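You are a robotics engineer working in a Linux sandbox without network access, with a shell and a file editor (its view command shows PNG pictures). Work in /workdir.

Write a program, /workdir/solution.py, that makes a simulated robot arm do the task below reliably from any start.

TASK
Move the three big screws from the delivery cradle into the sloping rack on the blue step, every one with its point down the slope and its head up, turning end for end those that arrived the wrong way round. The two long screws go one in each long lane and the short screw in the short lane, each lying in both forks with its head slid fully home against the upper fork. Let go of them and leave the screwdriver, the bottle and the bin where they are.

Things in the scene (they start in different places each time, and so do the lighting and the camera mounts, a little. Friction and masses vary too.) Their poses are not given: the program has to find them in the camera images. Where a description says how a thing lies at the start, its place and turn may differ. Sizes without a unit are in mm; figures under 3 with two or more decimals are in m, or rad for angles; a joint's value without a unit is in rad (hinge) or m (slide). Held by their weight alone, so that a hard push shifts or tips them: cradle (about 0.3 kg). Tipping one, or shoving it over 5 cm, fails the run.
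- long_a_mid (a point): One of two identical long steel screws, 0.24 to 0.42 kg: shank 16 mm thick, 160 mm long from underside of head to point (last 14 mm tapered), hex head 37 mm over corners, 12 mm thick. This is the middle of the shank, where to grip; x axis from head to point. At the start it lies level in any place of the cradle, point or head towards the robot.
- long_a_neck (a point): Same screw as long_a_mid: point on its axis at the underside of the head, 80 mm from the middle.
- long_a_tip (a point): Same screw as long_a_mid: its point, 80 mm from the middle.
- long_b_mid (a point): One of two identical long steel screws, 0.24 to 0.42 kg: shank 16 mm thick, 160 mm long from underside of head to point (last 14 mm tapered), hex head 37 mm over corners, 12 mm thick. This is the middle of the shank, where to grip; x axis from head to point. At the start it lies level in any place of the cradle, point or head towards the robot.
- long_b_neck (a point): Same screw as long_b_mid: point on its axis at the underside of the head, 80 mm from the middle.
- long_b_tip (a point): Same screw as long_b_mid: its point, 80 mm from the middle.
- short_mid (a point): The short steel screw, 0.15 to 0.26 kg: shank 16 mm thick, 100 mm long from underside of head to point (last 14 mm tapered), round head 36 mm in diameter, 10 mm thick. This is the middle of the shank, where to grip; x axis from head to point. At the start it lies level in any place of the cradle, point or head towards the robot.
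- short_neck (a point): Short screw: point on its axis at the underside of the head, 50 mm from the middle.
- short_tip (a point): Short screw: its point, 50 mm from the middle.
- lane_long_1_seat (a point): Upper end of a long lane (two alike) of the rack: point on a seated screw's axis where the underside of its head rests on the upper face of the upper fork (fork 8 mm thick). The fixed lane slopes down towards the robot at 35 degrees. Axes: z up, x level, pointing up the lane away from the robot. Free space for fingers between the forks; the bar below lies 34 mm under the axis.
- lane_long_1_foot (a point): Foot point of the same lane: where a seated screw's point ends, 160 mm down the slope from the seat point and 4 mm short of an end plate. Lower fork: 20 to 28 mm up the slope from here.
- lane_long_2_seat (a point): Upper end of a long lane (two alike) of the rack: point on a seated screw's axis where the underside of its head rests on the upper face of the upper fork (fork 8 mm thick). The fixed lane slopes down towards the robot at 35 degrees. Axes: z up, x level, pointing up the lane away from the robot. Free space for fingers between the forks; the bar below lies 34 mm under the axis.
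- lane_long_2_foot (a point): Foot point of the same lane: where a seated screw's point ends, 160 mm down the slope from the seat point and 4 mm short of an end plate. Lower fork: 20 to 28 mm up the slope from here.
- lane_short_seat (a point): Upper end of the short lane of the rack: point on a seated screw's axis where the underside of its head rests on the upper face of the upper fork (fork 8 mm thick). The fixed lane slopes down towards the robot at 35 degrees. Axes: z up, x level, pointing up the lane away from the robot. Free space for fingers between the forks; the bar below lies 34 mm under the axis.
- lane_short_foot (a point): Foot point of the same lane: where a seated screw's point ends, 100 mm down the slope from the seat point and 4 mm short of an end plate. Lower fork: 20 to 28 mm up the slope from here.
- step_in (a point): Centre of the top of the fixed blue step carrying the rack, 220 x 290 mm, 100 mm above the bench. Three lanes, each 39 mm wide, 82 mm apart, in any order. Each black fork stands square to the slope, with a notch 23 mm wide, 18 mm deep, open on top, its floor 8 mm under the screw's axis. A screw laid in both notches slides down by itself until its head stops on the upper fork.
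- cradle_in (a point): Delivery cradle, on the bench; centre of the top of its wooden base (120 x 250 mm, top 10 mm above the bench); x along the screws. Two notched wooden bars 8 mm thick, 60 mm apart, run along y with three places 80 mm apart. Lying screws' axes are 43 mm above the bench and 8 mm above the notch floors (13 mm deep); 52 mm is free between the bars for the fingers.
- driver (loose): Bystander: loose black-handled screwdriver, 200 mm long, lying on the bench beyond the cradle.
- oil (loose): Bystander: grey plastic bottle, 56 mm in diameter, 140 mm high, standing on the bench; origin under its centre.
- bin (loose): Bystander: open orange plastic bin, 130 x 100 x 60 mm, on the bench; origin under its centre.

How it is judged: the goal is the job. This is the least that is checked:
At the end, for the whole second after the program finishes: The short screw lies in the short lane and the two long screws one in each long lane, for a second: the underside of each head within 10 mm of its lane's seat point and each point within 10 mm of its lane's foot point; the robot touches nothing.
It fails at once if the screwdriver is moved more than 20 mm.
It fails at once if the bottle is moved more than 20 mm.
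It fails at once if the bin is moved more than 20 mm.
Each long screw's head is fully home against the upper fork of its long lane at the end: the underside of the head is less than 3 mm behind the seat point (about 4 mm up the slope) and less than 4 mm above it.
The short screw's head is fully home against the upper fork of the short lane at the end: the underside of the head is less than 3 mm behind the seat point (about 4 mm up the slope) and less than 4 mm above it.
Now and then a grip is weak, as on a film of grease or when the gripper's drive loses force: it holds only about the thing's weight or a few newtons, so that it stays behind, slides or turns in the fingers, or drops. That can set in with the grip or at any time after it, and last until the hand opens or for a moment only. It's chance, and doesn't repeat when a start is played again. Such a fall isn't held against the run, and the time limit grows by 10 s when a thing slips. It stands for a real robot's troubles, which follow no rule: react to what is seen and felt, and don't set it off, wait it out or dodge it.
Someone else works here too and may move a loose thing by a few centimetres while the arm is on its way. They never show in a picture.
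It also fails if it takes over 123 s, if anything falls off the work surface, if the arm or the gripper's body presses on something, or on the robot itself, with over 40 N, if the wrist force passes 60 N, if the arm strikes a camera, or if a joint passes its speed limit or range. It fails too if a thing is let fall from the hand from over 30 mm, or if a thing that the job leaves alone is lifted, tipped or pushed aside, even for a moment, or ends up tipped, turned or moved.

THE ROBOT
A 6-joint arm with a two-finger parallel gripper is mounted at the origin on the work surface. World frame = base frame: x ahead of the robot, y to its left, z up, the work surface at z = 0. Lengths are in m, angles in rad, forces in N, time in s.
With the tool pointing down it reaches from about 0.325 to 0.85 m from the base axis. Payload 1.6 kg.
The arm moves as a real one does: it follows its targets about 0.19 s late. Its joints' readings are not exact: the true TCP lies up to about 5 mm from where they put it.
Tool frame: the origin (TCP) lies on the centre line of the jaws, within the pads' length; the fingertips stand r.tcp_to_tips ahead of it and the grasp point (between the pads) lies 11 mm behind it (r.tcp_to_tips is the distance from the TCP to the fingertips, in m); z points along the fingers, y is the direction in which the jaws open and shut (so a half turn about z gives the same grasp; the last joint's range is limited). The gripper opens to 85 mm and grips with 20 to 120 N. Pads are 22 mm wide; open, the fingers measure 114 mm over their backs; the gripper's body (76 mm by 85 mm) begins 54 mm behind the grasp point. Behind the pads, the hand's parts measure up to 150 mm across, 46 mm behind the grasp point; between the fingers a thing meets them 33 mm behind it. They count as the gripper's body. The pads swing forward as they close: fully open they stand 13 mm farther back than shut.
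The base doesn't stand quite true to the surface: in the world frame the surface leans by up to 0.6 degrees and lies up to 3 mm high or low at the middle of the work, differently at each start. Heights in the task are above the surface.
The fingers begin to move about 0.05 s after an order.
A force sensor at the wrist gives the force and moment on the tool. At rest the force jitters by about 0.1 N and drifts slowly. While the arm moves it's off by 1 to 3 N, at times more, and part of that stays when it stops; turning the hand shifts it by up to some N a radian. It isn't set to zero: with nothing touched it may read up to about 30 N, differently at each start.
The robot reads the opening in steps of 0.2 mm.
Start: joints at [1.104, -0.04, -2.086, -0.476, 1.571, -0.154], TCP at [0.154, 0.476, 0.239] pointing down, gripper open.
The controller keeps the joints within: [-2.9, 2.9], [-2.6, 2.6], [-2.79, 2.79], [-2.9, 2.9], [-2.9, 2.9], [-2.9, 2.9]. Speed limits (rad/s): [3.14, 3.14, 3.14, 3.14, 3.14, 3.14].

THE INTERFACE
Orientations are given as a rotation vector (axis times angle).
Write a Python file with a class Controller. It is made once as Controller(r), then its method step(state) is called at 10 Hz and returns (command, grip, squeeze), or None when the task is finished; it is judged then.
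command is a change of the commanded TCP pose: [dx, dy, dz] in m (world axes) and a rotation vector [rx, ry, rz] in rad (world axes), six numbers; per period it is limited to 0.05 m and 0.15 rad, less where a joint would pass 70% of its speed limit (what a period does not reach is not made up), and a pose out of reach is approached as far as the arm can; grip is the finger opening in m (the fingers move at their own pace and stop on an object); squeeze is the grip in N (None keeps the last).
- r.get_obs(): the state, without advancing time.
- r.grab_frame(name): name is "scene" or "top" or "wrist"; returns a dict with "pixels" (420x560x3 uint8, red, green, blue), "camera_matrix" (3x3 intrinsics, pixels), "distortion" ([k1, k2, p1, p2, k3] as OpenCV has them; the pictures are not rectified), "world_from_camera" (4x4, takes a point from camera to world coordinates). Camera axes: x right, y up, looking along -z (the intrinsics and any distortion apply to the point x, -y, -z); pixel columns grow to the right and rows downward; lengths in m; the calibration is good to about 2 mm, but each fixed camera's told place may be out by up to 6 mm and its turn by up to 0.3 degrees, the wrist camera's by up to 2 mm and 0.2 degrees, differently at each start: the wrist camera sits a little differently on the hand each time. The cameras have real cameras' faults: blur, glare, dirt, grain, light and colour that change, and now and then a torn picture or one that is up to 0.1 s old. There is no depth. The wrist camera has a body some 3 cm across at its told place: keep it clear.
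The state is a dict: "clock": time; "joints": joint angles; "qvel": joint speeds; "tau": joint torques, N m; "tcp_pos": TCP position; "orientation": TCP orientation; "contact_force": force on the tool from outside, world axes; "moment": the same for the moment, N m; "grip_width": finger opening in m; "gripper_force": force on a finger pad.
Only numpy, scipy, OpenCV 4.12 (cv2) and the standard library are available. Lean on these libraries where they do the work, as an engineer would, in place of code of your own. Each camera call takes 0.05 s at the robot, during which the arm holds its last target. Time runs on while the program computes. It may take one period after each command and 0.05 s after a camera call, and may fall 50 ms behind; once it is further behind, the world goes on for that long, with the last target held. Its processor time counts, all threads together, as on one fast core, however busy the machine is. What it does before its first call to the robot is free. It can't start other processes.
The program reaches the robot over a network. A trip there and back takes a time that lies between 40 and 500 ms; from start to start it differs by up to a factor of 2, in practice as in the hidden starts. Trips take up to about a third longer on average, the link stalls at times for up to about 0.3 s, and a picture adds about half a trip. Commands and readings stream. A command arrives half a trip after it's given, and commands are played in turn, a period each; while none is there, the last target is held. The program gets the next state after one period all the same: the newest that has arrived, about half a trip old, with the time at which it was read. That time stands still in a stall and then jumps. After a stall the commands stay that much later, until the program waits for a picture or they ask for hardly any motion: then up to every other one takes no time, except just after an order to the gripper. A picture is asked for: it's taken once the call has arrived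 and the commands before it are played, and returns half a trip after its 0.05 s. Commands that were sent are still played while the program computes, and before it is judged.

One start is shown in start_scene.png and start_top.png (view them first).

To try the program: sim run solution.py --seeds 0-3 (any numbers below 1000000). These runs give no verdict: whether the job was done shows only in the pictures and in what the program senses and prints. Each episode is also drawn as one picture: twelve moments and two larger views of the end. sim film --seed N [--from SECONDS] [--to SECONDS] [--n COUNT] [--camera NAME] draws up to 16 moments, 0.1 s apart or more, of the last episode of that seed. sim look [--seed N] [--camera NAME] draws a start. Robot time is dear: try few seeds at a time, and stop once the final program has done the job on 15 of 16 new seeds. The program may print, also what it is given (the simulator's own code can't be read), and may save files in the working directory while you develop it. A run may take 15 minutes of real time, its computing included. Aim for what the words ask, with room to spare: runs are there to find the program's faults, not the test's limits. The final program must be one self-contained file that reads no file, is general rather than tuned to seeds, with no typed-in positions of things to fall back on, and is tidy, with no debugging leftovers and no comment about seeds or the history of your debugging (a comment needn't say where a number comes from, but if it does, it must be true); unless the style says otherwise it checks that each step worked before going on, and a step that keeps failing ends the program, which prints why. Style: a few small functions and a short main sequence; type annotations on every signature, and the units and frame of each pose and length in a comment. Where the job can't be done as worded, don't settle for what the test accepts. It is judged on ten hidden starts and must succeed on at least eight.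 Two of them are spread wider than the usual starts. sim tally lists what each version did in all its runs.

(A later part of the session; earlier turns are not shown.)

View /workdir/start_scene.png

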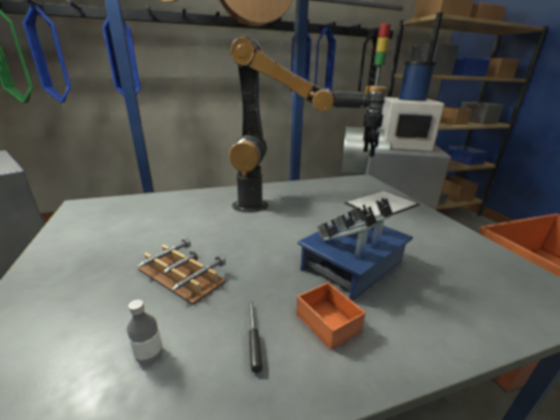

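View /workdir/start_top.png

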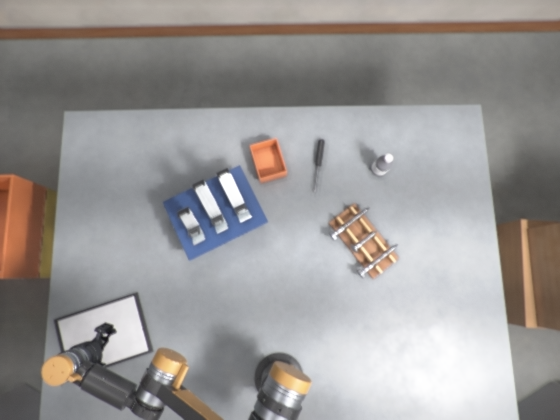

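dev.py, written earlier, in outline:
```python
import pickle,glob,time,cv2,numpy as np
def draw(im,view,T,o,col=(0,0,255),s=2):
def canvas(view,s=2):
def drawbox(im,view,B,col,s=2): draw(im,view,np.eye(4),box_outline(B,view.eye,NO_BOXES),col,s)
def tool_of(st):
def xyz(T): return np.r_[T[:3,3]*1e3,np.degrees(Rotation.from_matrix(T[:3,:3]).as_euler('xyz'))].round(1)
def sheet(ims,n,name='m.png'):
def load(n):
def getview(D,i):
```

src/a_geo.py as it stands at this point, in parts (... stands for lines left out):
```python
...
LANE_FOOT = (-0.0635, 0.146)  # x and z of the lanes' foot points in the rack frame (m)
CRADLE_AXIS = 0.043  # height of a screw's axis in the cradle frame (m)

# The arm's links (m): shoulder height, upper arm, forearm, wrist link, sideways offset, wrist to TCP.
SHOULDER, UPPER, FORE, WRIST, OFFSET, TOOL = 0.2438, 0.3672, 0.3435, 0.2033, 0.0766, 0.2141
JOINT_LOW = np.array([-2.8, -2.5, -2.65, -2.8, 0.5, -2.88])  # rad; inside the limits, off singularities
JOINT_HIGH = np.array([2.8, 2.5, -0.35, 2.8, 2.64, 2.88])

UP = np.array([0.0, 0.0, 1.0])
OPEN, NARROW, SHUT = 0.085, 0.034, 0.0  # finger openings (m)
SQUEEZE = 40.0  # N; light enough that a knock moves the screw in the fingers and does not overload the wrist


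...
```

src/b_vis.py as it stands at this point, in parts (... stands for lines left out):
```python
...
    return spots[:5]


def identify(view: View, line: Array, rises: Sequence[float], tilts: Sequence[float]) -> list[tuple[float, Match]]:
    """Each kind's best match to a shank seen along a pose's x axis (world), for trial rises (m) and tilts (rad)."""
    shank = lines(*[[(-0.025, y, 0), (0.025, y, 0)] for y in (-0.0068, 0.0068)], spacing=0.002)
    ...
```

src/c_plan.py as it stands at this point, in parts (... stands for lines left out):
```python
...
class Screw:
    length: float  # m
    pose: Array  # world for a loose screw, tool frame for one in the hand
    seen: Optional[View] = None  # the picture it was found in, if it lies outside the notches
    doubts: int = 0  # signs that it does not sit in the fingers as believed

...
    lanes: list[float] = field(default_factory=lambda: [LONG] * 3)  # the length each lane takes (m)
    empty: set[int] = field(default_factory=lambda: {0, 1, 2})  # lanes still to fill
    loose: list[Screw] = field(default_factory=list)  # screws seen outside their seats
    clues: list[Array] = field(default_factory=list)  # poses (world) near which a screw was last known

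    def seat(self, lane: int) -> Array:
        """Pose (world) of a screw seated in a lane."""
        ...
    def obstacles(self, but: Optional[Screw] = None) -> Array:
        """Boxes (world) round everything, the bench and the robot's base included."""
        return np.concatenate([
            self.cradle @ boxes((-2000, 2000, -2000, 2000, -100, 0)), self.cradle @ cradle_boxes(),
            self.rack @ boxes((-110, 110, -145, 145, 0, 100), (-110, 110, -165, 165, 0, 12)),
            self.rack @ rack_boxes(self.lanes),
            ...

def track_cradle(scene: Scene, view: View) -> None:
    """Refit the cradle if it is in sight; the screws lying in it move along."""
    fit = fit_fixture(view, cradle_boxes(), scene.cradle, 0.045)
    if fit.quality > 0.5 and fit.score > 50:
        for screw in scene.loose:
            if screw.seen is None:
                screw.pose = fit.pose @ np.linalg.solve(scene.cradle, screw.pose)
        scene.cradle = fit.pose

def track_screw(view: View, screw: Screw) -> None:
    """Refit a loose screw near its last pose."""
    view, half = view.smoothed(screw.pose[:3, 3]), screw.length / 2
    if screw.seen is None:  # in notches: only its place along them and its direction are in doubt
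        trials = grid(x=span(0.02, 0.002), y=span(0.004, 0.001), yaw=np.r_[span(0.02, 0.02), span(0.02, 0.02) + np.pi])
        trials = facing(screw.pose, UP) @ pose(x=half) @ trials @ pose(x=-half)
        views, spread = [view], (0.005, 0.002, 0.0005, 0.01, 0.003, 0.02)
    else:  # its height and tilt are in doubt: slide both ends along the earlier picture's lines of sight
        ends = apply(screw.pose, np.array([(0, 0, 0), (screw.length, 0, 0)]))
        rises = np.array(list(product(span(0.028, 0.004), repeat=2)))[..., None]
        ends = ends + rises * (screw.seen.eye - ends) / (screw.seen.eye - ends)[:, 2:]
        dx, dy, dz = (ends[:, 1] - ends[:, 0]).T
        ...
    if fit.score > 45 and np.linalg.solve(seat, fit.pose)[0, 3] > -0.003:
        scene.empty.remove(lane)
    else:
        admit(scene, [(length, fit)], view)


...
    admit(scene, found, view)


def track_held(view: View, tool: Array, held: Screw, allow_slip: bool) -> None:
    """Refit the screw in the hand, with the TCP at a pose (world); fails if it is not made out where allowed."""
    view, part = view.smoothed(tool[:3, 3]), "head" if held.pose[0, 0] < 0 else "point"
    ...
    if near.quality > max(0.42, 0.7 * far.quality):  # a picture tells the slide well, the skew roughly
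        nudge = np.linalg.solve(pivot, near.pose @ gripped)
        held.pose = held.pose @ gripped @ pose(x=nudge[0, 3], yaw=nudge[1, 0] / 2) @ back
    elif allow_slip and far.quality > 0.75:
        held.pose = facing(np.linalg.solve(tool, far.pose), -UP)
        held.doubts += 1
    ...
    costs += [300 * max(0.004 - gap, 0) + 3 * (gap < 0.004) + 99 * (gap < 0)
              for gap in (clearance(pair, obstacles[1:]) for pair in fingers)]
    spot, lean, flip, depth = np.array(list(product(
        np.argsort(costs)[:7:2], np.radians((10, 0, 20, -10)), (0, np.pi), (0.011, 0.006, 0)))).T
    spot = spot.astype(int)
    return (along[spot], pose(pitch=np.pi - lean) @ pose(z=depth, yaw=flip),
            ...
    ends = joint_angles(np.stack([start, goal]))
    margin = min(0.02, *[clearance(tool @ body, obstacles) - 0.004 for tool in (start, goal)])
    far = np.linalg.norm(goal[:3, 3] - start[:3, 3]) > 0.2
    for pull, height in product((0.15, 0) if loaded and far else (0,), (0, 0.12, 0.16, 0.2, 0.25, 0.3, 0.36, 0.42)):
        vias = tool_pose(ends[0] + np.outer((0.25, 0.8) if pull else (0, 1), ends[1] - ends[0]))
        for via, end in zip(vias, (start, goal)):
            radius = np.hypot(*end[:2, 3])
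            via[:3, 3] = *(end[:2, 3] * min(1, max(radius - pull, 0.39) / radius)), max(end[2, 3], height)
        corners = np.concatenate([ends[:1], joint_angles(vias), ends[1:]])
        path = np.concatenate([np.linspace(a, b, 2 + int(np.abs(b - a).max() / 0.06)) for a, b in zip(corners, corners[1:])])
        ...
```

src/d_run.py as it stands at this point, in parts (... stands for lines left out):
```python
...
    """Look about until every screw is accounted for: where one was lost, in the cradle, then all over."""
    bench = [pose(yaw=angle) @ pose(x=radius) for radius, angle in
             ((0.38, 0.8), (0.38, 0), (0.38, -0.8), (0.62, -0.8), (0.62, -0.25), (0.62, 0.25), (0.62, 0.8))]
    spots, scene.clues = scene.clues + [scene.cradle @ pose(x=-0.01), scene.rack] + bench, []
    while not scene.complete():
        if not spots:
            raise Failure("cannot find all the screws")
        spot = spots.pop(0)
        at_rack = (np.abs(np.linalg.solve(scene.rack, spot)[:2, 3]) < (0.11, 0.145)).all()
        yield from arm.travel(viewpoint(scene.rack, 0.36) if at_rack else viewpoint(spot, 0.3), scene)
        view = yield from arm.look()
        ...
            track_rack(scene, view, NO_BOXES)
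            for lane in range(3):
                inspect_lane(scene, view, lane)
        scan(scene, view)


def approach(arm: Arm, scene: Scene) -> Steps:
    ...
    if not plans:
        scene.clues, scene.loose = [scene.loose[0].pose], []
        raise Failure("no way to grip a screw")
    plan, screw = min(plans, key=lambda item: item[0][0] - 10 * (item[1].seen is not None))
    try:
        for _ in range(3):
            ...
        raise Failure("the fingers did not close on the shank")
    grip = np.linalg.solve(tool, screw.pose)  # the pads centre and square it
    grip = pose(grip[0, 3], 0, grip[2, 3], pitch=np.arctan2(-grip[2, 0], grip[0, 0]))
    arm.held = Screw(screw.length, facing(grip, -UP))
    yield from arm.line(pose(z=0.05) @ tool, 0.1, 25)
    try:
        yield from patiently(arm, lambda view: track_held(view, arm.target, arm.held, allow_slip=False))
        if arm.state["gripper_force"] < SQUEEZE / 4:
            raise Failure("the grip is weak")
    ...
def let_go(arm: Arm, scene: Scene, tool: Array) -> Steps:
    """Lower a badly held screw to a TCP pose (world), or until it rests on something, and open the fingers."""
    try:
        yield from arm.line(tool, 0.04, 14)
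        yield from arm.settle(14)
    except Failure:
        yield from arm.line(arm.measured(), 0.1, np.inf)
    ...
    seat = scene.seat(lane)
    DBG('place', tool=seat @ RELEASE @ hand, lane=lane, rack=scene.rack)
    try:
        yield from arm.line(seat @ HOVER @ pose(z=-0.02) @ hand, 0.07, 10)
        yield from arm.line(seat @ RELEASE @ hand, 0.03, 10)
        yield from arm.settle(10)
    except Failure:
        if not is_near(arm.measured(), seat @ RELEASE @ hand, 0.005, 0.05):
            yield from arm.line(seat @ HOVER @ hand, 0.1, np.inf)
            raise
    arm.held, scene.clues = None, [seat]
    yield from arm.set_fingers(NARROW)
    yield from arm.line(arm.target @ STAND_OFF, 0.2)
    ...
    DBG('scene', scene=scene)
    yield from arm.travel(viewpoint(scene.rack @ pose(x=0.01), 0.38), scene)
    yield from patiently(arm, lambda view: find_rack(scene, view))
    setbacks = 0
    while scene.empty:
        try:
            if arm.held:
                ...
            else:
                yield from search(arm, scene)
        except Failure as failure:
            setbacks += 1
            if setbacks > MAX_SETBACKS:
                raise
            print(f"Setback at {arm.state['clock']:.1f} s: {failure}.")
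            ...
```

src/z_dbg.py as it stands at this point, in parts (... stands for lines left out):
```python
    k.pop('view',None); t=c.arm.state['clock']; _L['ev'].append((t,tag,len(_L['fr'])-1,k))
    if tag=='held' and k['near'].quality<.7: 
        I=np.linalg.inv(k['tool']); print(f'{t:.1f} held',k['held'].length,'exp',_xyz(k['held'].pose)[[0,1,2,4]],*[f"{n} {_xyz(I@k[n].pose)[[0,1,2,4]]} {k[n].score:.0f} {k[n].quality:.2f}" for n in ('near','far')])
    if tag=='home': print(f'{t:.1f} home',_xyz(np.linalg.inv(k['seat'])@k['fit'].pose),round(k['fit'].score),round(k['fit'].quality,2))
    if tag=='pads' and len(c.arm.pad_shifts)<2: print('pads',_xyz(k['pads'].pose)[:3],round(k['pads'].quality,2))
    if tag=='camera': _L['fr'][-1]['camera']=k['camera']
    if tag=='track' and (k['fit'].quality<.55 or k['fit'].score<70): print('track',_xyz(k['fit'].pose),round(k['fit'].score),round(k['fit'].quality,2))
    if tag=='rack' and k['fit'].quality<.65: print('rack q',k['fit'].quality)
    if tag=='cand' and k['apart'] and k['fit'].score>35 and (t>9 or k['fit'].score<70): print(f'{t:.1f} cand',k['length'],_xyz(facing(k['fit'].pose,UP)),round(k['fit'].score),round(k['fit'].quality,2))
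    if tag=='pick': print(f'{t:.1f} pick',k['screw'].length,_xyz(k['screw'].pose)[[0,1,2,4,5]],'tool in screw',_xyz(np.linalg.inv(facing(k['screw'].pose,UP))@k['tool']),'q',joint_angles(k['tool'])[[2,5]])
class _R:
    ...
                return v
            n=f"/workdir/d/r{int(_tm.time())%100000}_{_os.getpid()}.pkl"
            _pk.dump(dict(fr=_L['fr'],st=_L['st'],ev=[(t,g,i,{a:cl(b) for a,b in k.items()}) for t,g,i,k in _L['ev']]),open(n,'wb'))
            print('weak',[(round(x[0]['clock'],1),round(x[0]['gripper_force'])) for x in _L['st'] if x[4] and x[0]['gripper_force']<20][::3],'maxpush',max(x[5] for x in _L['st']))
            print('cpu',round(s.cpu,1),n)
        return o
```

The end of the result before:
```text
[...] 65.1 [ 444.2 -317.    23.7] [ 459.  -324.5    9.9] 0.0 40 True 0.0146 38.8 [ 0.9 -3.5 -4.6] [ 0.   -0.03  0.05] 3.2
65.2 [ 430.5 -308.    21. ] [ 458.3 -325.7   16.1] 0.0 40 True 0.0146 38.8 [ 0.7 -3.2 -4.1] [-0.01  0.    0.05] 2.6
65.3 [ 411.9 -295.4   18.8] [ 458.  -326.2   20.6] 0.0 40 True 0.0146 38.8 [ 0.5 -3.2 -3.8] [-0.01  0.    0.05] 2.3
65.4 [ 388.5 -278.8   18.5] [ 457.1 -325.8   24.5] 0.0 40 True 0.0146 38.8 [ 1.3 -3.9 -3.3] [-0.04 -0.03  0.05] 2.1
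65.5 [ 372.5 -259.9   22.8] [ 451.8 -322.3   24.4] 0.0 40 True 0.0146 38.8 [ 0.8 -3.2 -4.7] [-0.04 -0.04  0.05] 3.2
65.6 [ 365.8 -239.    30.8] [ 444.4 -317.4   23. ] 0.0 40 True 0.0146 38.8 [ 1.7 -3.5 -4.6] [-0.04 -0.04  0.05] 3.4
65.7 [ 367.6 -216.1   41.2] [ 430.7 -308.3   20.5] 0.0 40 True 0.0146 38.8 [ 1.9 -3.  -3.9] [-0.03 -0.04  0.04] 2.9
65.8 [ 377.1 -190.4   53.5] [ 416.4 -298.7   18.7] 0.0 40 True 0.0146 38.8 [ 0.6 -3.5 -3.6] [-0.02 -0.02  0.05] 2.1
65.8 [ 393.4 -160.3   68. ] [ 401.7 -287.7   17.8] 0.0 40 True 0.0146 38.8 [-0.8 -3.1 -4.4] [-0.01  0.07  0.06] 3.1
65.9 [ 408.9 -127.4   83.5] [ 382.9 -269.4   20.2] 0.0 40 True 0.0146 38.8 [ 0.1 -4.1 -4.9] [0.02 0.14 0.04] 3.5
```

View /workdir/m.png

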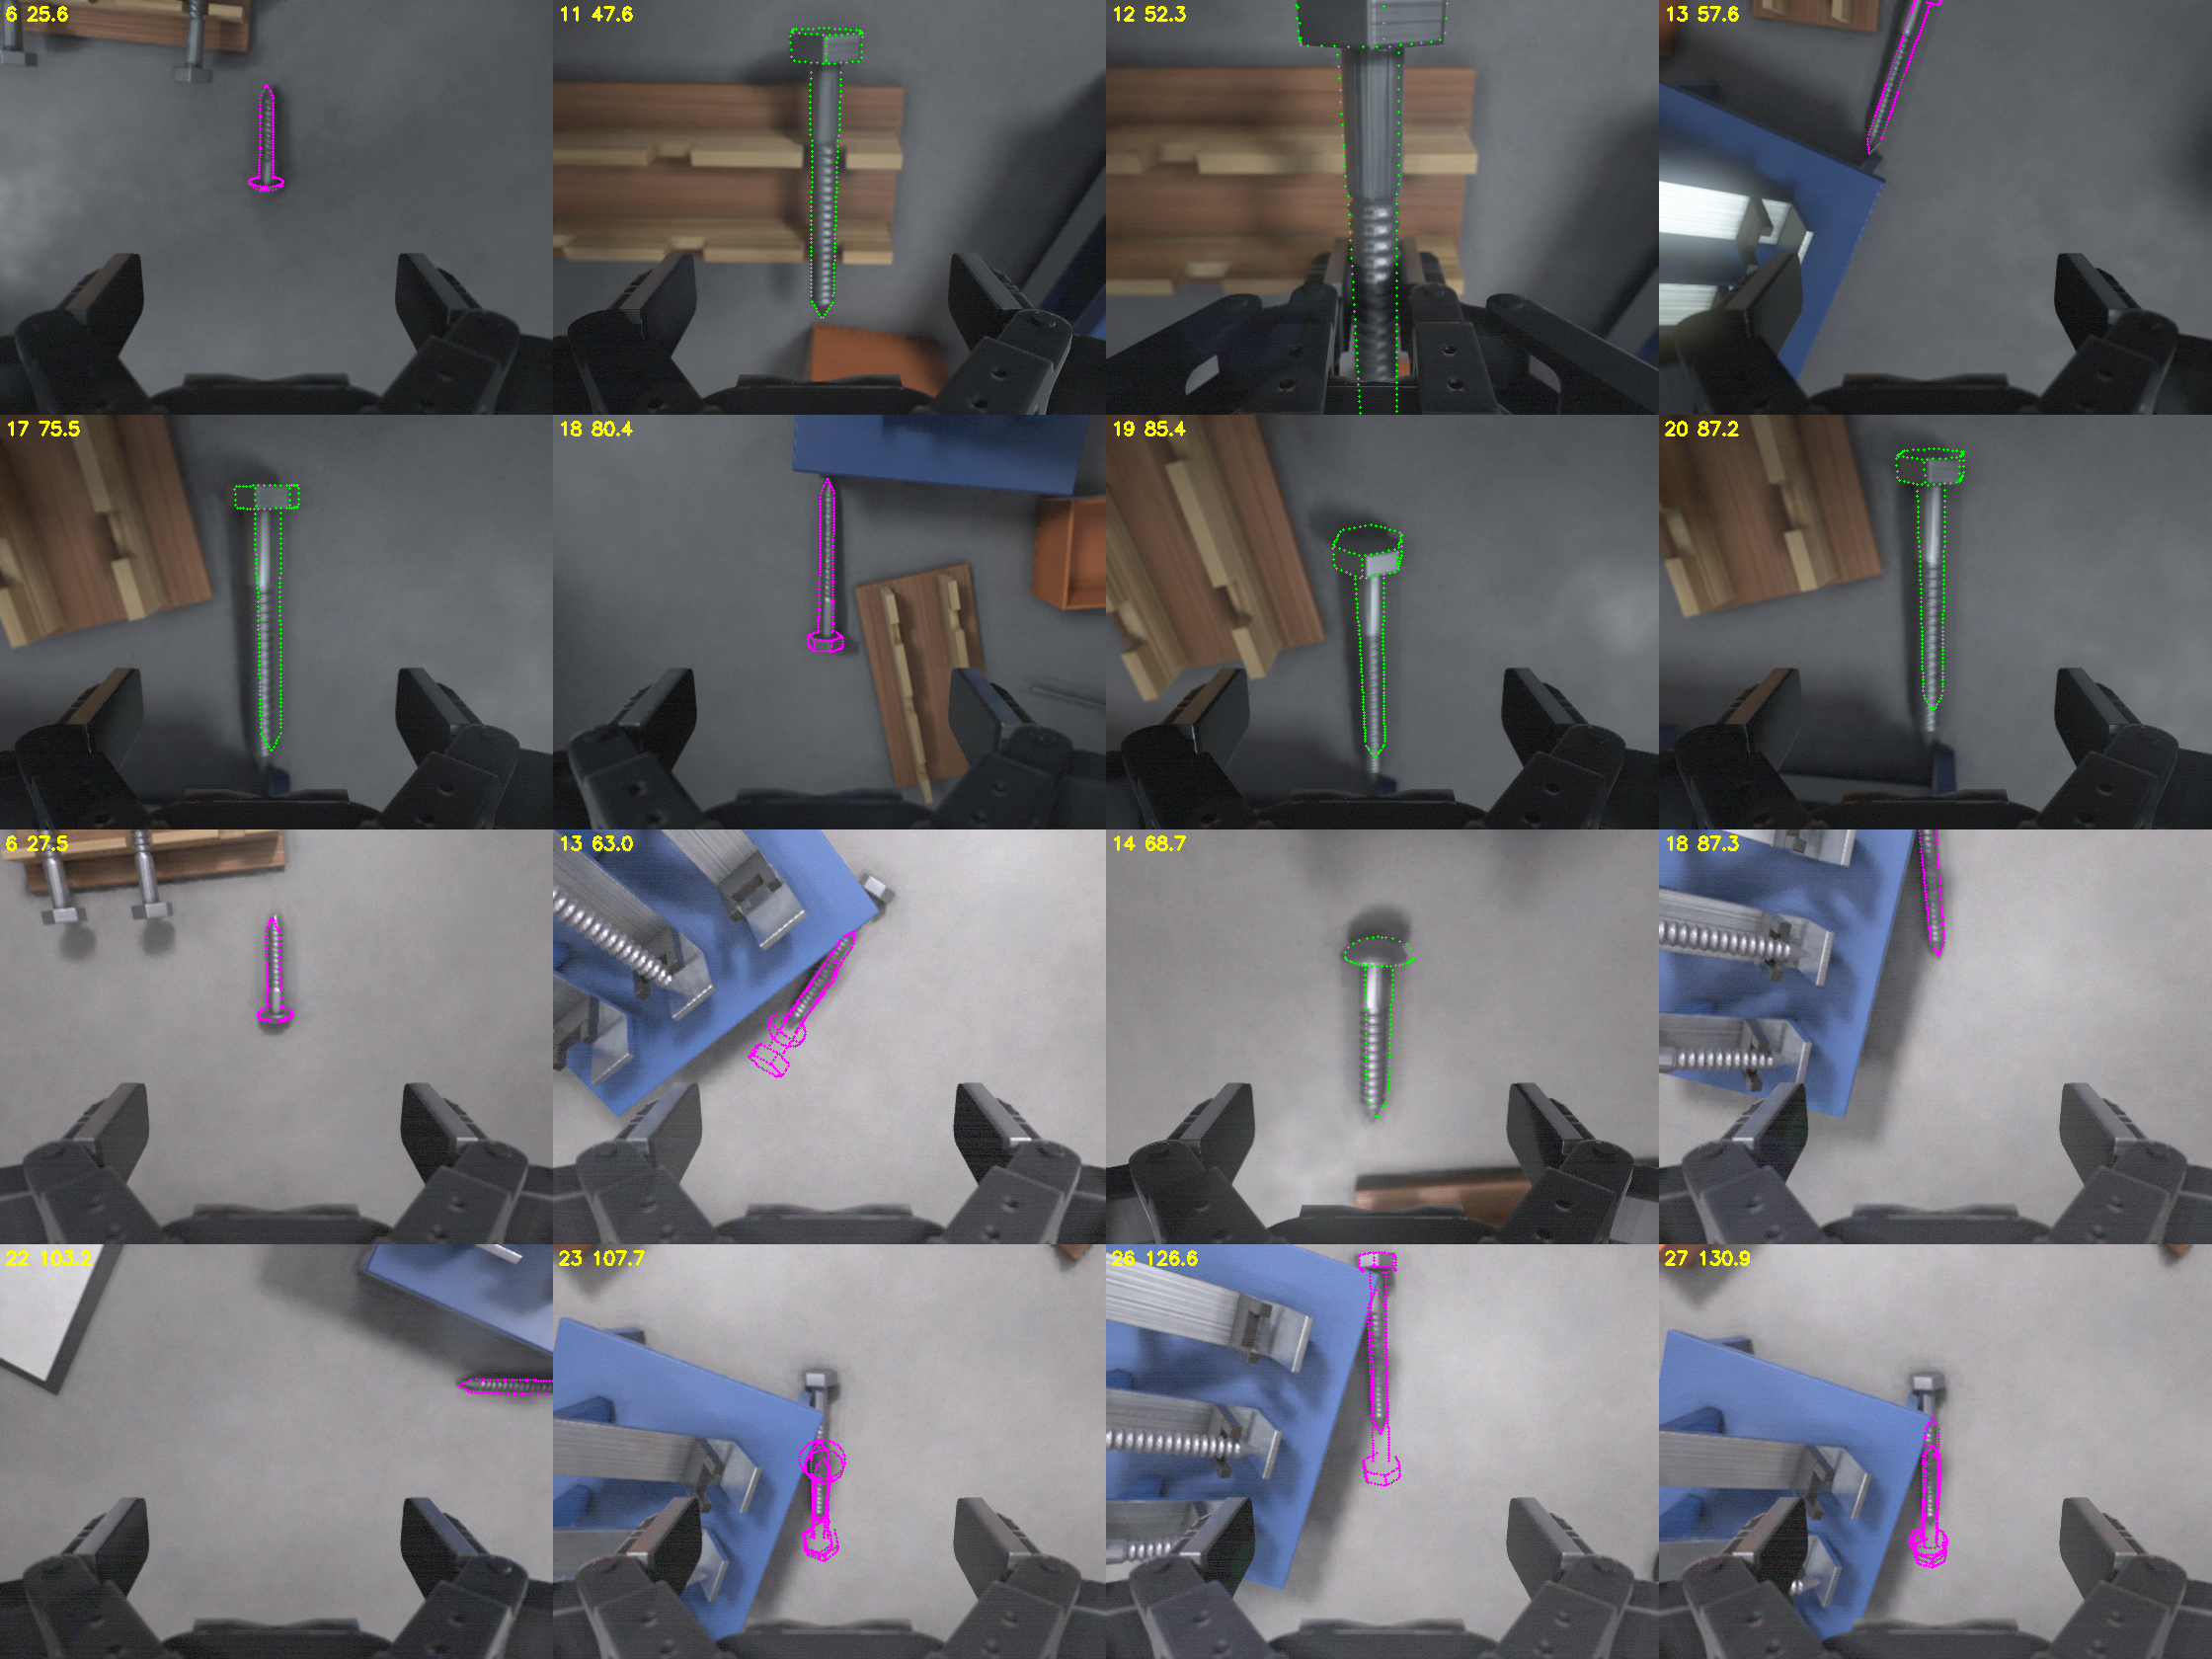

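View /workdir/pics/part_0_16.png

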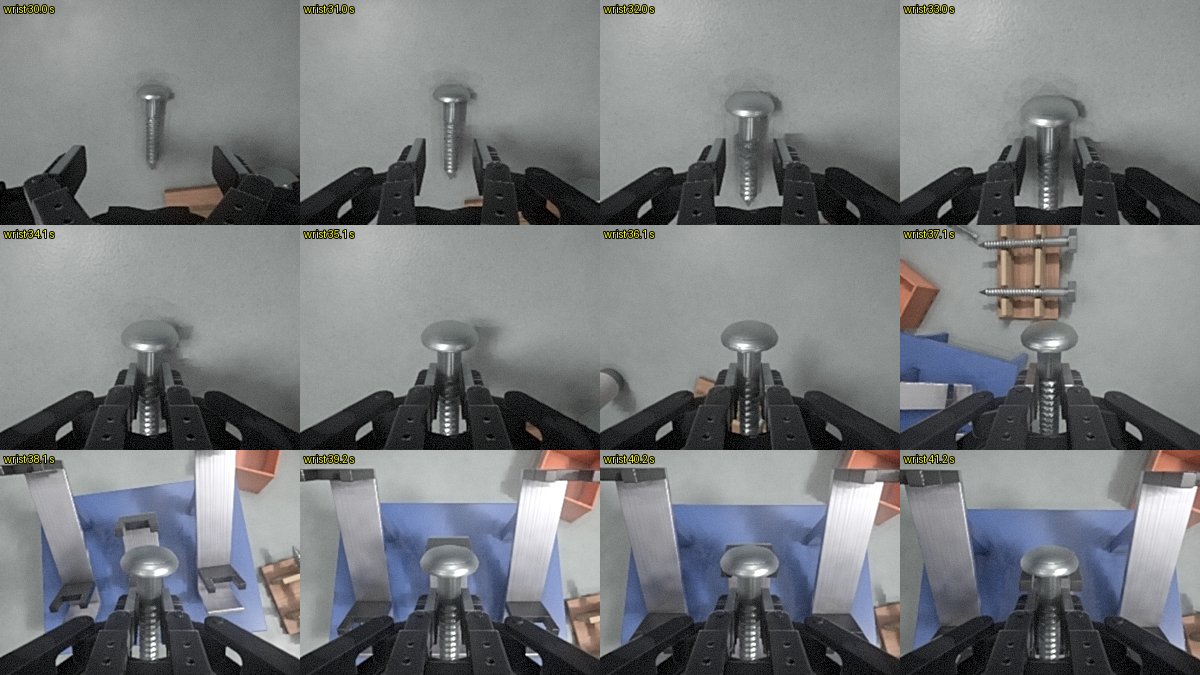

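```bash
cd /workdir; python3 - <<'E'
s=open('src/a_geo.py').read()
s=s.replace("SQUEEZE = 40.0","SQUEEZE = 22.0")
open('src/a_geo.py','w').write(s)
s=open('src/b_vis.py').read()
a=s.index("def identify")
s=s[:a]+'''def identify(view: View, line: Array, lie: str) -> list[tuple[float, Match]]:
    """Each kind's best match to a shank seen along a pose's x axis (world).

    It lies "level" at that height, "flat" on a surface FLAT_AXIS below, or "anyhow" near that height.
    """
    shank = lines(*[[(-0.025, y, 0), (0.025, y, 0)] for y in (-0.0068, 0.0068)], spacing=0.002)
    sight = view.eye - line[:3, 3]
    trials = facing(line @ grid(y=span(0.005, 0.001), yaw=span(0.12, 0.015)), sight)
    line = facing(best_match(view, shank, trials).pose, UP)
    rises, tilts = (span(0.015, 0.015), span(0.6, 0.15)) if lie == "anyhow" else ([0], [0])
    axes = pose(*np.outer(sight / sight[2], rises))[:, None] @ line @ grid(pitch=tilts, yaw=(0, np.pi))
    nudges, found = grid(x=span(0.002, 0.001), y=span(0.003, 0.001), yaw=span(0.045, 0.015)), []
    for length in (LONG, SHORT):
        rest = pose(z=0.0175 - FLAT_AXIS, pitch=0.0095 / (length - 0.014)) if lie == "flat" else pose()
        trials = axes.reshape(-1, 1, 4, 4) @ grid(x=-np.arange(0.03, length - 0.02, 0.002)) @ rest
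        rough = facing(match_screw(view, length, trials, spins=2).pose, UP)
        found.append((length, match_screw(view, length, rough @ nudges)))
    return found


'''
s=s.replace('''    def plan(''','''    def shows(self, frame: Array, points: Array) -> bool:
        """Whether the picture has all of some points (m) of a frame (world), clear of the hand."""
        return bool(cv2.remap(self.free, self.pixels(frame, points)[None], None, cv2.INTER_NEAREST).all())

    def plan(''')
open('src/b_vis.py','w').write(s)
s=open('src/a_geo.py').read()
s=s.replace("\n# The arm's links","FLAT_AXIS = 0.012  # mean height of a screw's axis over a flat surface that it lies on (m)\n\n# The arm's links")
open('src/a_geo.py','w').write(s)

s=open('src/c_plan.py').read()
s=s.replace("# the picture it was found in, if it lies outside the notches","# the picture it was found in, kept if its height and tilt are in doubt")
s=s.replace("self.cradle @ boxes((-2000, 2000, -2000, 2000, -100, 0)),","pose(z=self.cradle[2, 3]) @ boxes((-2000, 2000, -2000, 2000, -100, 2)),")
s=s.replace('''    fit = fit_fixture(view, cradle_boxes(), scene.cradle, 0.045)
    if fit.quality > 0.5 and fit.score > 50:
        for screw in scene.loose:
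            if screw.seen is None:
''','''    if not view.shows(scene.cradle, np.array([(0, 0, CRADLE_AXIS)])) and \\
            np.linalg.norm(view.eye[:2] - scene.cradle[:2, 3]) > 0.2:
        return
    fit = fit_fixture(view, cradle_boxes(), scene.cradle, 0.045)
    DBG('cradle', fit=fit, old=scene.cradle)
    if fit.quality > 0.55 and fit.score > 60:
        for screw in scene.loose:
            if abs(np.linalg.solve(scene.cradle, screw.pose)[2, 3] - CRADLE_AXIS) < 0.004:
''')
s=s.replace('''    if screw.seen is None:  # in notches: only its place along them and its direction are in doubt
        trials = grid(x=span(0.02, 0.002), y=span(0.004, 0.001), yaw=np.r_[span(0.02, 0.02), span(0.02, 0.02) + np.pi])
        trials = facing(screw.pose, UP) @ pose(x=half) @ trials @ pose(x=-half)
''','''    if screw.seen is None:  # its height and tilt are known, its direction is checked once more
        level = pose(*(screw.pose @ pose(x=half))[:3, 3], yaw=np.arctan2(screw.pose[1, 0], screw.pose[0, 0]))
        turns = np.add.outer((0, np.pi), span(0.05, 0.025)).ravel()
        trials = level @ grid(x=span(0.02, 0.002), y=span(0.006, 0.0015), yaw=turns) @ np.linalg.solve(level, screw.pose)
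''').replace("views, spread = [view], (0.005, 0.002, 0.0005, 0.01, 0.003, 0.02)\n    else","views, spread = [view], (0.005, 0.002, 0.0002, 0.01, 0.002, 0.02)\n    else")
s=s.replace("span(0.028, 0.004), repeat","span(0.02, 0.004), repeat")
a=s.index("def admit");b=s.index("def track_held")
s=s[:a]+'''def admit(scene: Scene, view: View, found: list[tuple[float, Match]], anyhow: bool) -> None:
    """Take the convincing ones of some (length, match) as loose screws, best first, unless they are known.

    One that is only partly made out is left as a clue. With anyhow, their height and tilt are in doubt.
    """
    for length, match in sorted(found, key=lambda item: -item[1].score):
        parts = facing(match.pose, UP) @ screw_boxes(length)
        apart = clearance(parts[:1], scene.screw_boxes()[::2]) > -0.008
        DBG('cand', length=length, fit=match, apart=apart, head=match_screw(view, length, match.pose, "head").quality, gap=clearance(parts, scene.obstacles()))
        if match.score < 50 or not apart or scene.missing(length) <= 0:
            continue
        if (match.quality > 0.42 and match_screw(view, length, match.pose, "head").quality > 0.4
                and view.shows(match.pose, np.array([(-0.005, 0, 0), (length - 0.02, 0, 0)]))
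                and -0.012 < clearance(parts, scene.obstacles()) < 0.008):
            scene.loose.append(Screw(length, match.pose, view if anyhow else None))
        elif not scene.clues:
            scene.clues = [match.pose @ pose(x=length / 2)]


def scan(scene: Scene, view: View) -> None:
    """Add the missing screws that a picture shows: in the cradle's places, flat on the bench or step, or anyhow."""
    track_cradle(scene, view)
    view, probe = view.smoothed(view.eye * (1, 1, 0) + CRADLE_AXIS * UP), boxes((-8, 8, -8, 8, -8, 8))
    places = scene.cradle @ grid(y=(-0.08, 0, 0.08), z=[CRADLE_AXIS])
    found = {"level": [option for place in places for option in identify(view, place, "level")]}
    for lie, heights in (("flat", (FLAT_AXIS, 0.1 + FLAT_AXIS)), ("anyhow", (0.045, 0.13, 0.17, 0.21))):
        supports, found[lie] = scene.obstacles(), []
        for spot in [spot for height in heights for spot in thread_spots(view, scene.cradle[2, 3] + height)]:
            known = hidden(view.eye + 2 * (spot[None, :3, 3] - view.eye), view.eye, scene.screw_boxes())[0]
            if not known and -0.008 < clearance(spot @ probe, supports) < (0.008 if lie == "flat" else 0.02):
                found[lie] += identify(view, spot, lie)
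    admit(scene, view, found)


'''+s[b:]
a=s.index("def admit");b=s.index("def track_held")
s=s[:a]+'''def admit(scene: Scene, view: View, length: float, match: Match, anyhow: bool) -> None:
    """Take a match as a loose screw if it is new, convincing and at rest, or as a clue if it is only partly so.

    With anyhow, its height and tilt are in doubt.
    """
    parts = facing(match.pose, UP) @ screw_boxes(length)
    new = scene.missing(length) > 0 and clearance(parts[:1], scene.screw_boxes()[::2]) > -0.008
    DBG('cand', length=length, fit=match, apart=new, anyhow=anyhow, head=match_screw(view, length, match.pose, "head").quality, gap=clearance(parts, scene.obstacles()))
    if not new or match.score < 50:
        return
    if (min(match.quality, match_screw(view, length, match.pose, "head").quality) > 0.4
            and view.shows(match.pose, np.array([(-0.005, 0, 0), (length - 0.02, 0, 0)]))
            and -0.012 < clearance(parts, scene.obstacles()) < 0.008):
        scene.loose.append(Screw(length, match.pose, view if anyhow else None))
    elif not scene.clues:
        scene.clues = [match.pose @ pose(x=length / 2)]


def fallen_shanks(scene: Scene, view: View) -> Iterator[tuple[Array, str]]:
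    """Poses (world) along threads in the picture that are not accounted for, each with how the screw would lie."""
    supports, probe = scene.obstacles(), boxes((-8, 8, -8, 8, -8, 8))
    for lie, reach, heights in (("flat", 0.008, (FLAT_AXIS, 0.1 + FLAT_AXIS)), ("anyhow", 0.02, (0.045, 0.14, 0.19))):
        for spot in [spot for height in heights for spot in thread_spots(view, scene.cradle[2, 3] + height)]:
            known = hidden(view.eye + 2 * (spot[None, :3, 3] - view.eye), view.eye, scene.screw_boxes())[0]
            if not known and -0.008 < clearance(spot @ probe, supports[0 if lie == "flat" else 1:]) < reach:
                yield spot, lie


def scan(scene: Scene, view: View, fallen: bool) -> None:
    """Add the missing screws that a picture shows in the cradle's places or, if one may have fallen, anywhere."""
    track_cradle(scene, view)
    view = view.smoothed(view.eye * (1, 1, 0) + CRADLE_AXIS * UP)
    shanks = [(place, "level") for place in scene.cradle @ grid(y=(-0.08, 0, 0.08), z=[CRADLE_AXIS])]
    shanks += fallen_shanks(scene, view) if fallen else []
    found = [(length, match, lie == "anyhow") for line, lie in shanks for length, match in identify(view, line, lie)]
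    for length, match, anyhow in sorted(found, key=lambda item: 20 * item[2] - item[1].score):
        admit(scene, view, length, match, anyhow)


'''+s[b:]
s=s.replace("admit(scene, [(length, fit)], view)","admit(scene, view, length, fit, anyhow=False)")
s=s.replace("(0.011, 0.006, 0)))).T","(0.011, 0.006, 0, -0.002)))).T").replace("np.argsort(costs)[:7:2]","np.argsort(costs)[[0, 2, 5, 10]]")
s=s.replace("product((0.15, 0) if loaded and far else (0,),","product((0.2, 0.12, 0) if loaded and far else (0,),").replace("(0.25, 0.8) if pull","(0.25, 0.7) if pull").replace("max(radius - pull, 0.39)","max(radius - pull, 0.46 - pull / 2)")
s=s.replace("elif allow_slip and far.quality > 0.75","elif allow_slip and far.quality > 0.7")
open('src/c_plan.py','w').write(s)

s=open('src/d_run.py').read()
s=s.replace('''    spots, scene.clues = scene.clues + [scene.cradle @ pose(x=-0.01), scene.rack] + bench, []
    while not scene.complete():
        if not spots:
            raise Failure("cannot find all the screws")
        spot = spots.pop(0)
''','''    spots, visited = [scene.cradle @ pose(x=-0.01), scene.rack] + bench, []
    while not scene.complete():
        clues = [clue for clue in scene.clues if sum(is_near(clue, old, 0.05, 4) for old in visited) < 2]
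        if not clues and not spots:
            raise Failure("cannot find all the screws")
        spot, scene.clues = (clues or spots).pop(0), []
        visited.append(spot)
''').replace("        scan(scene, view)\n","        scan(scene, view, fallen=bool(scene.setbacks) or len(visited) > 1)\n")
s=s.replace("    setbacks = 0\n","").replace("setbacks += 1","scene.setbacks += 1").replace("if setbacks >","if scene.setbacks >")
s=s.replace("key=lambda item: item[0][0] - 10 * (item[1].seen is not None))","key=lambda item: item[0][0] - 10 * (item[1].seen is not None))")
s=s.replace("arm.line(pose(z=0.05) @ tool, 0.1, 25)","arm.line(pose(z=0.05) @ tool, 0.1, 40)")
s=s.replace("arm.held = Screw(screw.length, facing(grip, -UP))","arm.held = Screw(screw.length, facing(grip, -UP), screw.seen)").replace("allow_slip=False))","allow_slip=bool(screw.seen)))")
s=s.replace('''        yield from arm.line(seat @ HOVER @ pose(z=-0.02) @ hand, 0.07, 10)
        yield from arm.line(seat @ RELEASE @ hand, 0.03, 10)
        yield from arm.settle(10)
    except Failure:
        if not is_near(arm.measured(), seat @ RELEASE @ hand, 0.005, 0.05):
            yield from arm.line(seat @ HOVER @ hand, 0.1, np.inf)
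            raise
''','''        yield from arm.line(seat @ HOVER @ pose(z=-0.02) @ hand, 0.07, 8)
        yield from arm.line(seat @ RELEASE @ hand, 0.012 if arm.held.doubts or arm.held.seen else 0.03, 8)
        yield from arm.settle(8)
    except Failure:  # stopped low, it rests on the notches' floors; stopped higher, it has missed them
        stop = arm.measured()
        if not is_near(stop, seat @ RELEASE @ hand, 0.006, 0.05):
            yield from arm.line(seat @ HOVER @ hand, 0.1, np.inf)
            raise
        yield from arm.line(stop, 0.1, np.inf)
''')
s=s.replace('''        yield from arm.line(tool, 0.04, 14)
        yield from arm.settle(14)''','''        yield from arm.line(tool, 0.04, 10)
        yield from arm.settle(10)''')
open('src/d_run.py','w').write(s)
s=open('src/c_plan.py').read()
s=s.replace("near which a screw was last known\n","near which to look for a missing screw\n    setbacks: int = 0  # steps that have failed so far\n")
open('src/c_plan.py','w').write(s)
s=open('src/z_dbg.py').read()
s=s.replace("round(k['fit'].score),round(k['fit'].quality,2))\n    if tag=='held'","XX").replace("_xyz(facing(k['fit'].pose,UP)),round(k['fit'].score),round(k['fit'].quality,2))","_xyz(facing(k['fit'].pose,UP)),round(k['fit'].score),round(k['fit'].quality,2),'head',round(k['head'],2),k['anyhow'],round(k['gap'],3))\n    if tag=='cradle' and (k['fit'].quality<.6 or t>9 and not is_near(k['old'],k['fit'].pose,.005,.03)): print(f'{t:.1f} cradle',_xyz(np.linalg.solve(k['old'],k['fit'].pose)),round(k['fit'].score),round(k['fit'].quality,2))").replace("['gripper_force']<20]","['gripper_force']<14]")
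open('src/z_dbg.py','w').write(s)
E
cat > t12.py <<'E'
from dev import *
import dev,sys
def dbg(tag,**k):
    if tag=='cand' and k['apart'] and k['fit'].score>35: print('   cand',k['length'],xyz(facing(k['fit'].pose,UP)),round(k['fit'].score),round(k['fit'].quality,2),'head',round(k['head'],2),k['anyhow'],round(k['gap'],3))
    if tag=='track': print('   track',xyz(k['fit'].pose),round(k['fit'].score),round(k['fit'].quality,2))
    if tag=='cradle': print('   cradle',xyz(np.linalg.solve(k['old'],k['fit'].pose)),round(k['fit'].score),round(k['fit'].quality,2))
dev.DBG=lambda *a,**k:None
ims=[]
for n,i,j,empty,keep in [('23485',6,14,{0,1,2},2),('23485',13,17,{0,1},0),('23485',18,20,{0},0),('23505',6,14,{0,1,2},2),('23505',13,0,{0},0),('23505',18,0,{0},0),('23505',23,0,{0},0),('23505',26,0,{0},0)]:
    dev.DBG=lambda *a,**k:None
    D=load(n);sc=Scene(*find_layout(View(D['fr'][1])));find_rack(sc,getview(D,2)[0]);scan(sc,getview(D,3)[0],False);sc.loose=[s for s in sc.loose if s.length==LONG][:keep];sc.empty=empty
    dev.DBG=dbg;print(n,i,sc.cradle[2,3]);v=getview(D,i)[0];t=time.process_time();scan(sc,v,True);print('  t',round(time.process_time()-t,2),len(sc.loose),len(sc.clues))
    im=canvas(v,1)
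    for s in sc.loose[keep:]:
        drawscrew(im,v,s.pose,s.length)
        if j:
            v2=getview(D,j)[0];im2=canvas(v2,1)
            try: track_screw(v2,s)
            except Failure as e: print(e)
            drawscrew(im2,v2,s.pose,s.length);ims.append(im2)
        p=plan_pick(sc,s,np.eye(4));print('   plan',p and (p[0],xyz(np.linalg.solve(facing(s.pose,UP),p[1]))))
    ims.append(im)
sheet(ims,4)
E
export OMP_NUM_THREADS=1 OPENBLAS_NUM_THREADS=1; python3 t12.py; python3 t4.py | tail -8
```

View /workdir/m.png

```text
23485 6 -0.005741416944099749
   cradle [ 3.1  0.3 -3.  -0.   0.   0. ] 75 0.86
   cand 0.1 [ 425.3 -337.8    8.9    0.     6.3   17.3] 79 0.47 head 0.29 False -0.003
  t 0.68 2 1
23485 13 -0.005741416944099749
   cradle [-0.2 -1.4 -1.3 -0.   0.  -0.2] 56 1.05
   cand 0.16 [459.  -84.8  11.7   0.    3.7  87.4] 130 0.67 head 0.58 False -0.014
   cand 0.1 [463.1 -77.9  11.8  -0.    6.3  90. ] 59 0.48 head 0.22 False -0.003
   cand 0.16 [537.1 155.5 158.8   0.   25.8  49.4] 42 0.36 head 0.32 True -0.011
  t 1.15 0 1
23485 18 -0.005741416944099749
   cradle [-0.6 -4.6 -0.5 -0.   0.1 -0.1] 169 1.07
   cand 0.16 [461.5 -91.   11.2   0.    3.7  88.3] 138 0.55 head 0.43 False -0.014
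  t 1.17 0 1
23505 6 -0.005089377707237785
   cradle [ 3.   0.3 -0.6 -0.  -0.   0.1] 78 0.76
   cand 0.1 [ 308.9 -454.1   11.9   -0.     6.3    0.9] 73 0.5 head 0.27 False -0.003
  t 0.66 2 1
23505 13 -0.005089377707237785
   cand 0.16 [383.2 175.6  12.5   0.    3.7 -50.2] 77 0.42 head 0.16 False -0.003
   cand 0.16 [398.1 160.8  63.3  -0.   34.4 -51.2] 81 0.43 head 0.17 True -0.031
  t 1.24 0 1
23505 18 -0.005089377707237785
   cand 0.16 [386.2 167.3  12.4  -0.    3.7 -47.7] 59 0.42 head 0.08 False -0.008
   cand 0.16 [504.8  41.3  81.4   0.   25.8 134.2] 70 0.81 head 0.0 True -0.015
  t 0.87 0 1
23505 23 -0.005089377707237785
   cand 0.16 [380.9 177.9 -31.6   0.  -34.4 -49.3] 103 0.46 head 0.2 True -0.049
   cand 0.16 [382.4 177.2  12.5  -0.    3.7 -49.3] 81 0.48 head 0.13 False -0.004
   cand 0.16 [408.1 148.8 112.3   0.    3.7 -48.4] 59 0.39 head 0.19 False 0.001
  t 1.1 0 1
23505 26 -0.005089377707237785
   cand 0.16 [511.3  29.8  12.4   0.    3.7 132.4] 90 0.72 head 0.48 False -0.012
   cand 0.16 [386.6 164.7 112.3  -0.    3.7 -46.7] 64 0.42 head 0.06 False 0.0
  t 1.27 0 1
53 c2.2 x44 z-11 r0 p10 A h0.22 r0.46 0.02s | c5.3 x70 z-10 r-25 p-9 A h0.25 r0.43 0.01s | c5.9 x74 z-10 r25 p-9 A h0.25 r0.37 0.01s
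54 c2.3 x74 z-11 r0 p10 A h0.24 r0.42 0.01s | c3.4 x42 z-11 r10 p0 A h0.30 r0.40 0.01s | c6.9 x73 z-5 r-25 p-9 A h0.31 r0.41 0.01s
55 c1.4 x42 z-11 r0 p10 A h0.23 r0.41 0.01s | c3.0 x74 z-11 r0 p10 A h0.24 r0.48 0.02s | c5.9 x76 z-10 r-25 p0 A h0.26 r0.38 0.01s
56 c1.1 x36 z-11 r0 p0 A h0.23 r0.36 0.01s | c4.2 x74 z-11 r5 p0 A h0.26 r0.36 0.01s | c6.5 x70 z-10 r25 p0 A h0.25 r0.36 0.01s
57 c2.5 x72 z-11 r0 p10 A h0.26 r0.36 0.01s | c3.7 x42 z-11 r-15 p0 A h0.23 r0.36 0.01s | c5.9 x76 z-10 r20 p0 A h0.26 r0.36 0.01s
58 c3.4 x78 z-11 r0 p10 A h0.26 r0.36 0.01s | c4.7 x70 z-11 r15 p0 A h0.26 r0.36 0.01s | c5.2 x40 z-11 r0 p-10 B h0.25 r0.36 0.01s
59 c1.4 x42 z-11 r0 p0 A h0.26 r0.38 0.01s | c4.4 x76 z-11 r10 p0 A h0.24 r0.36 0.01s | c5.3 x70 z-10 r-25 p-9 A h0.25 r0.36 0.01s
0 0.14477714097023797 0.2499714200000014
```

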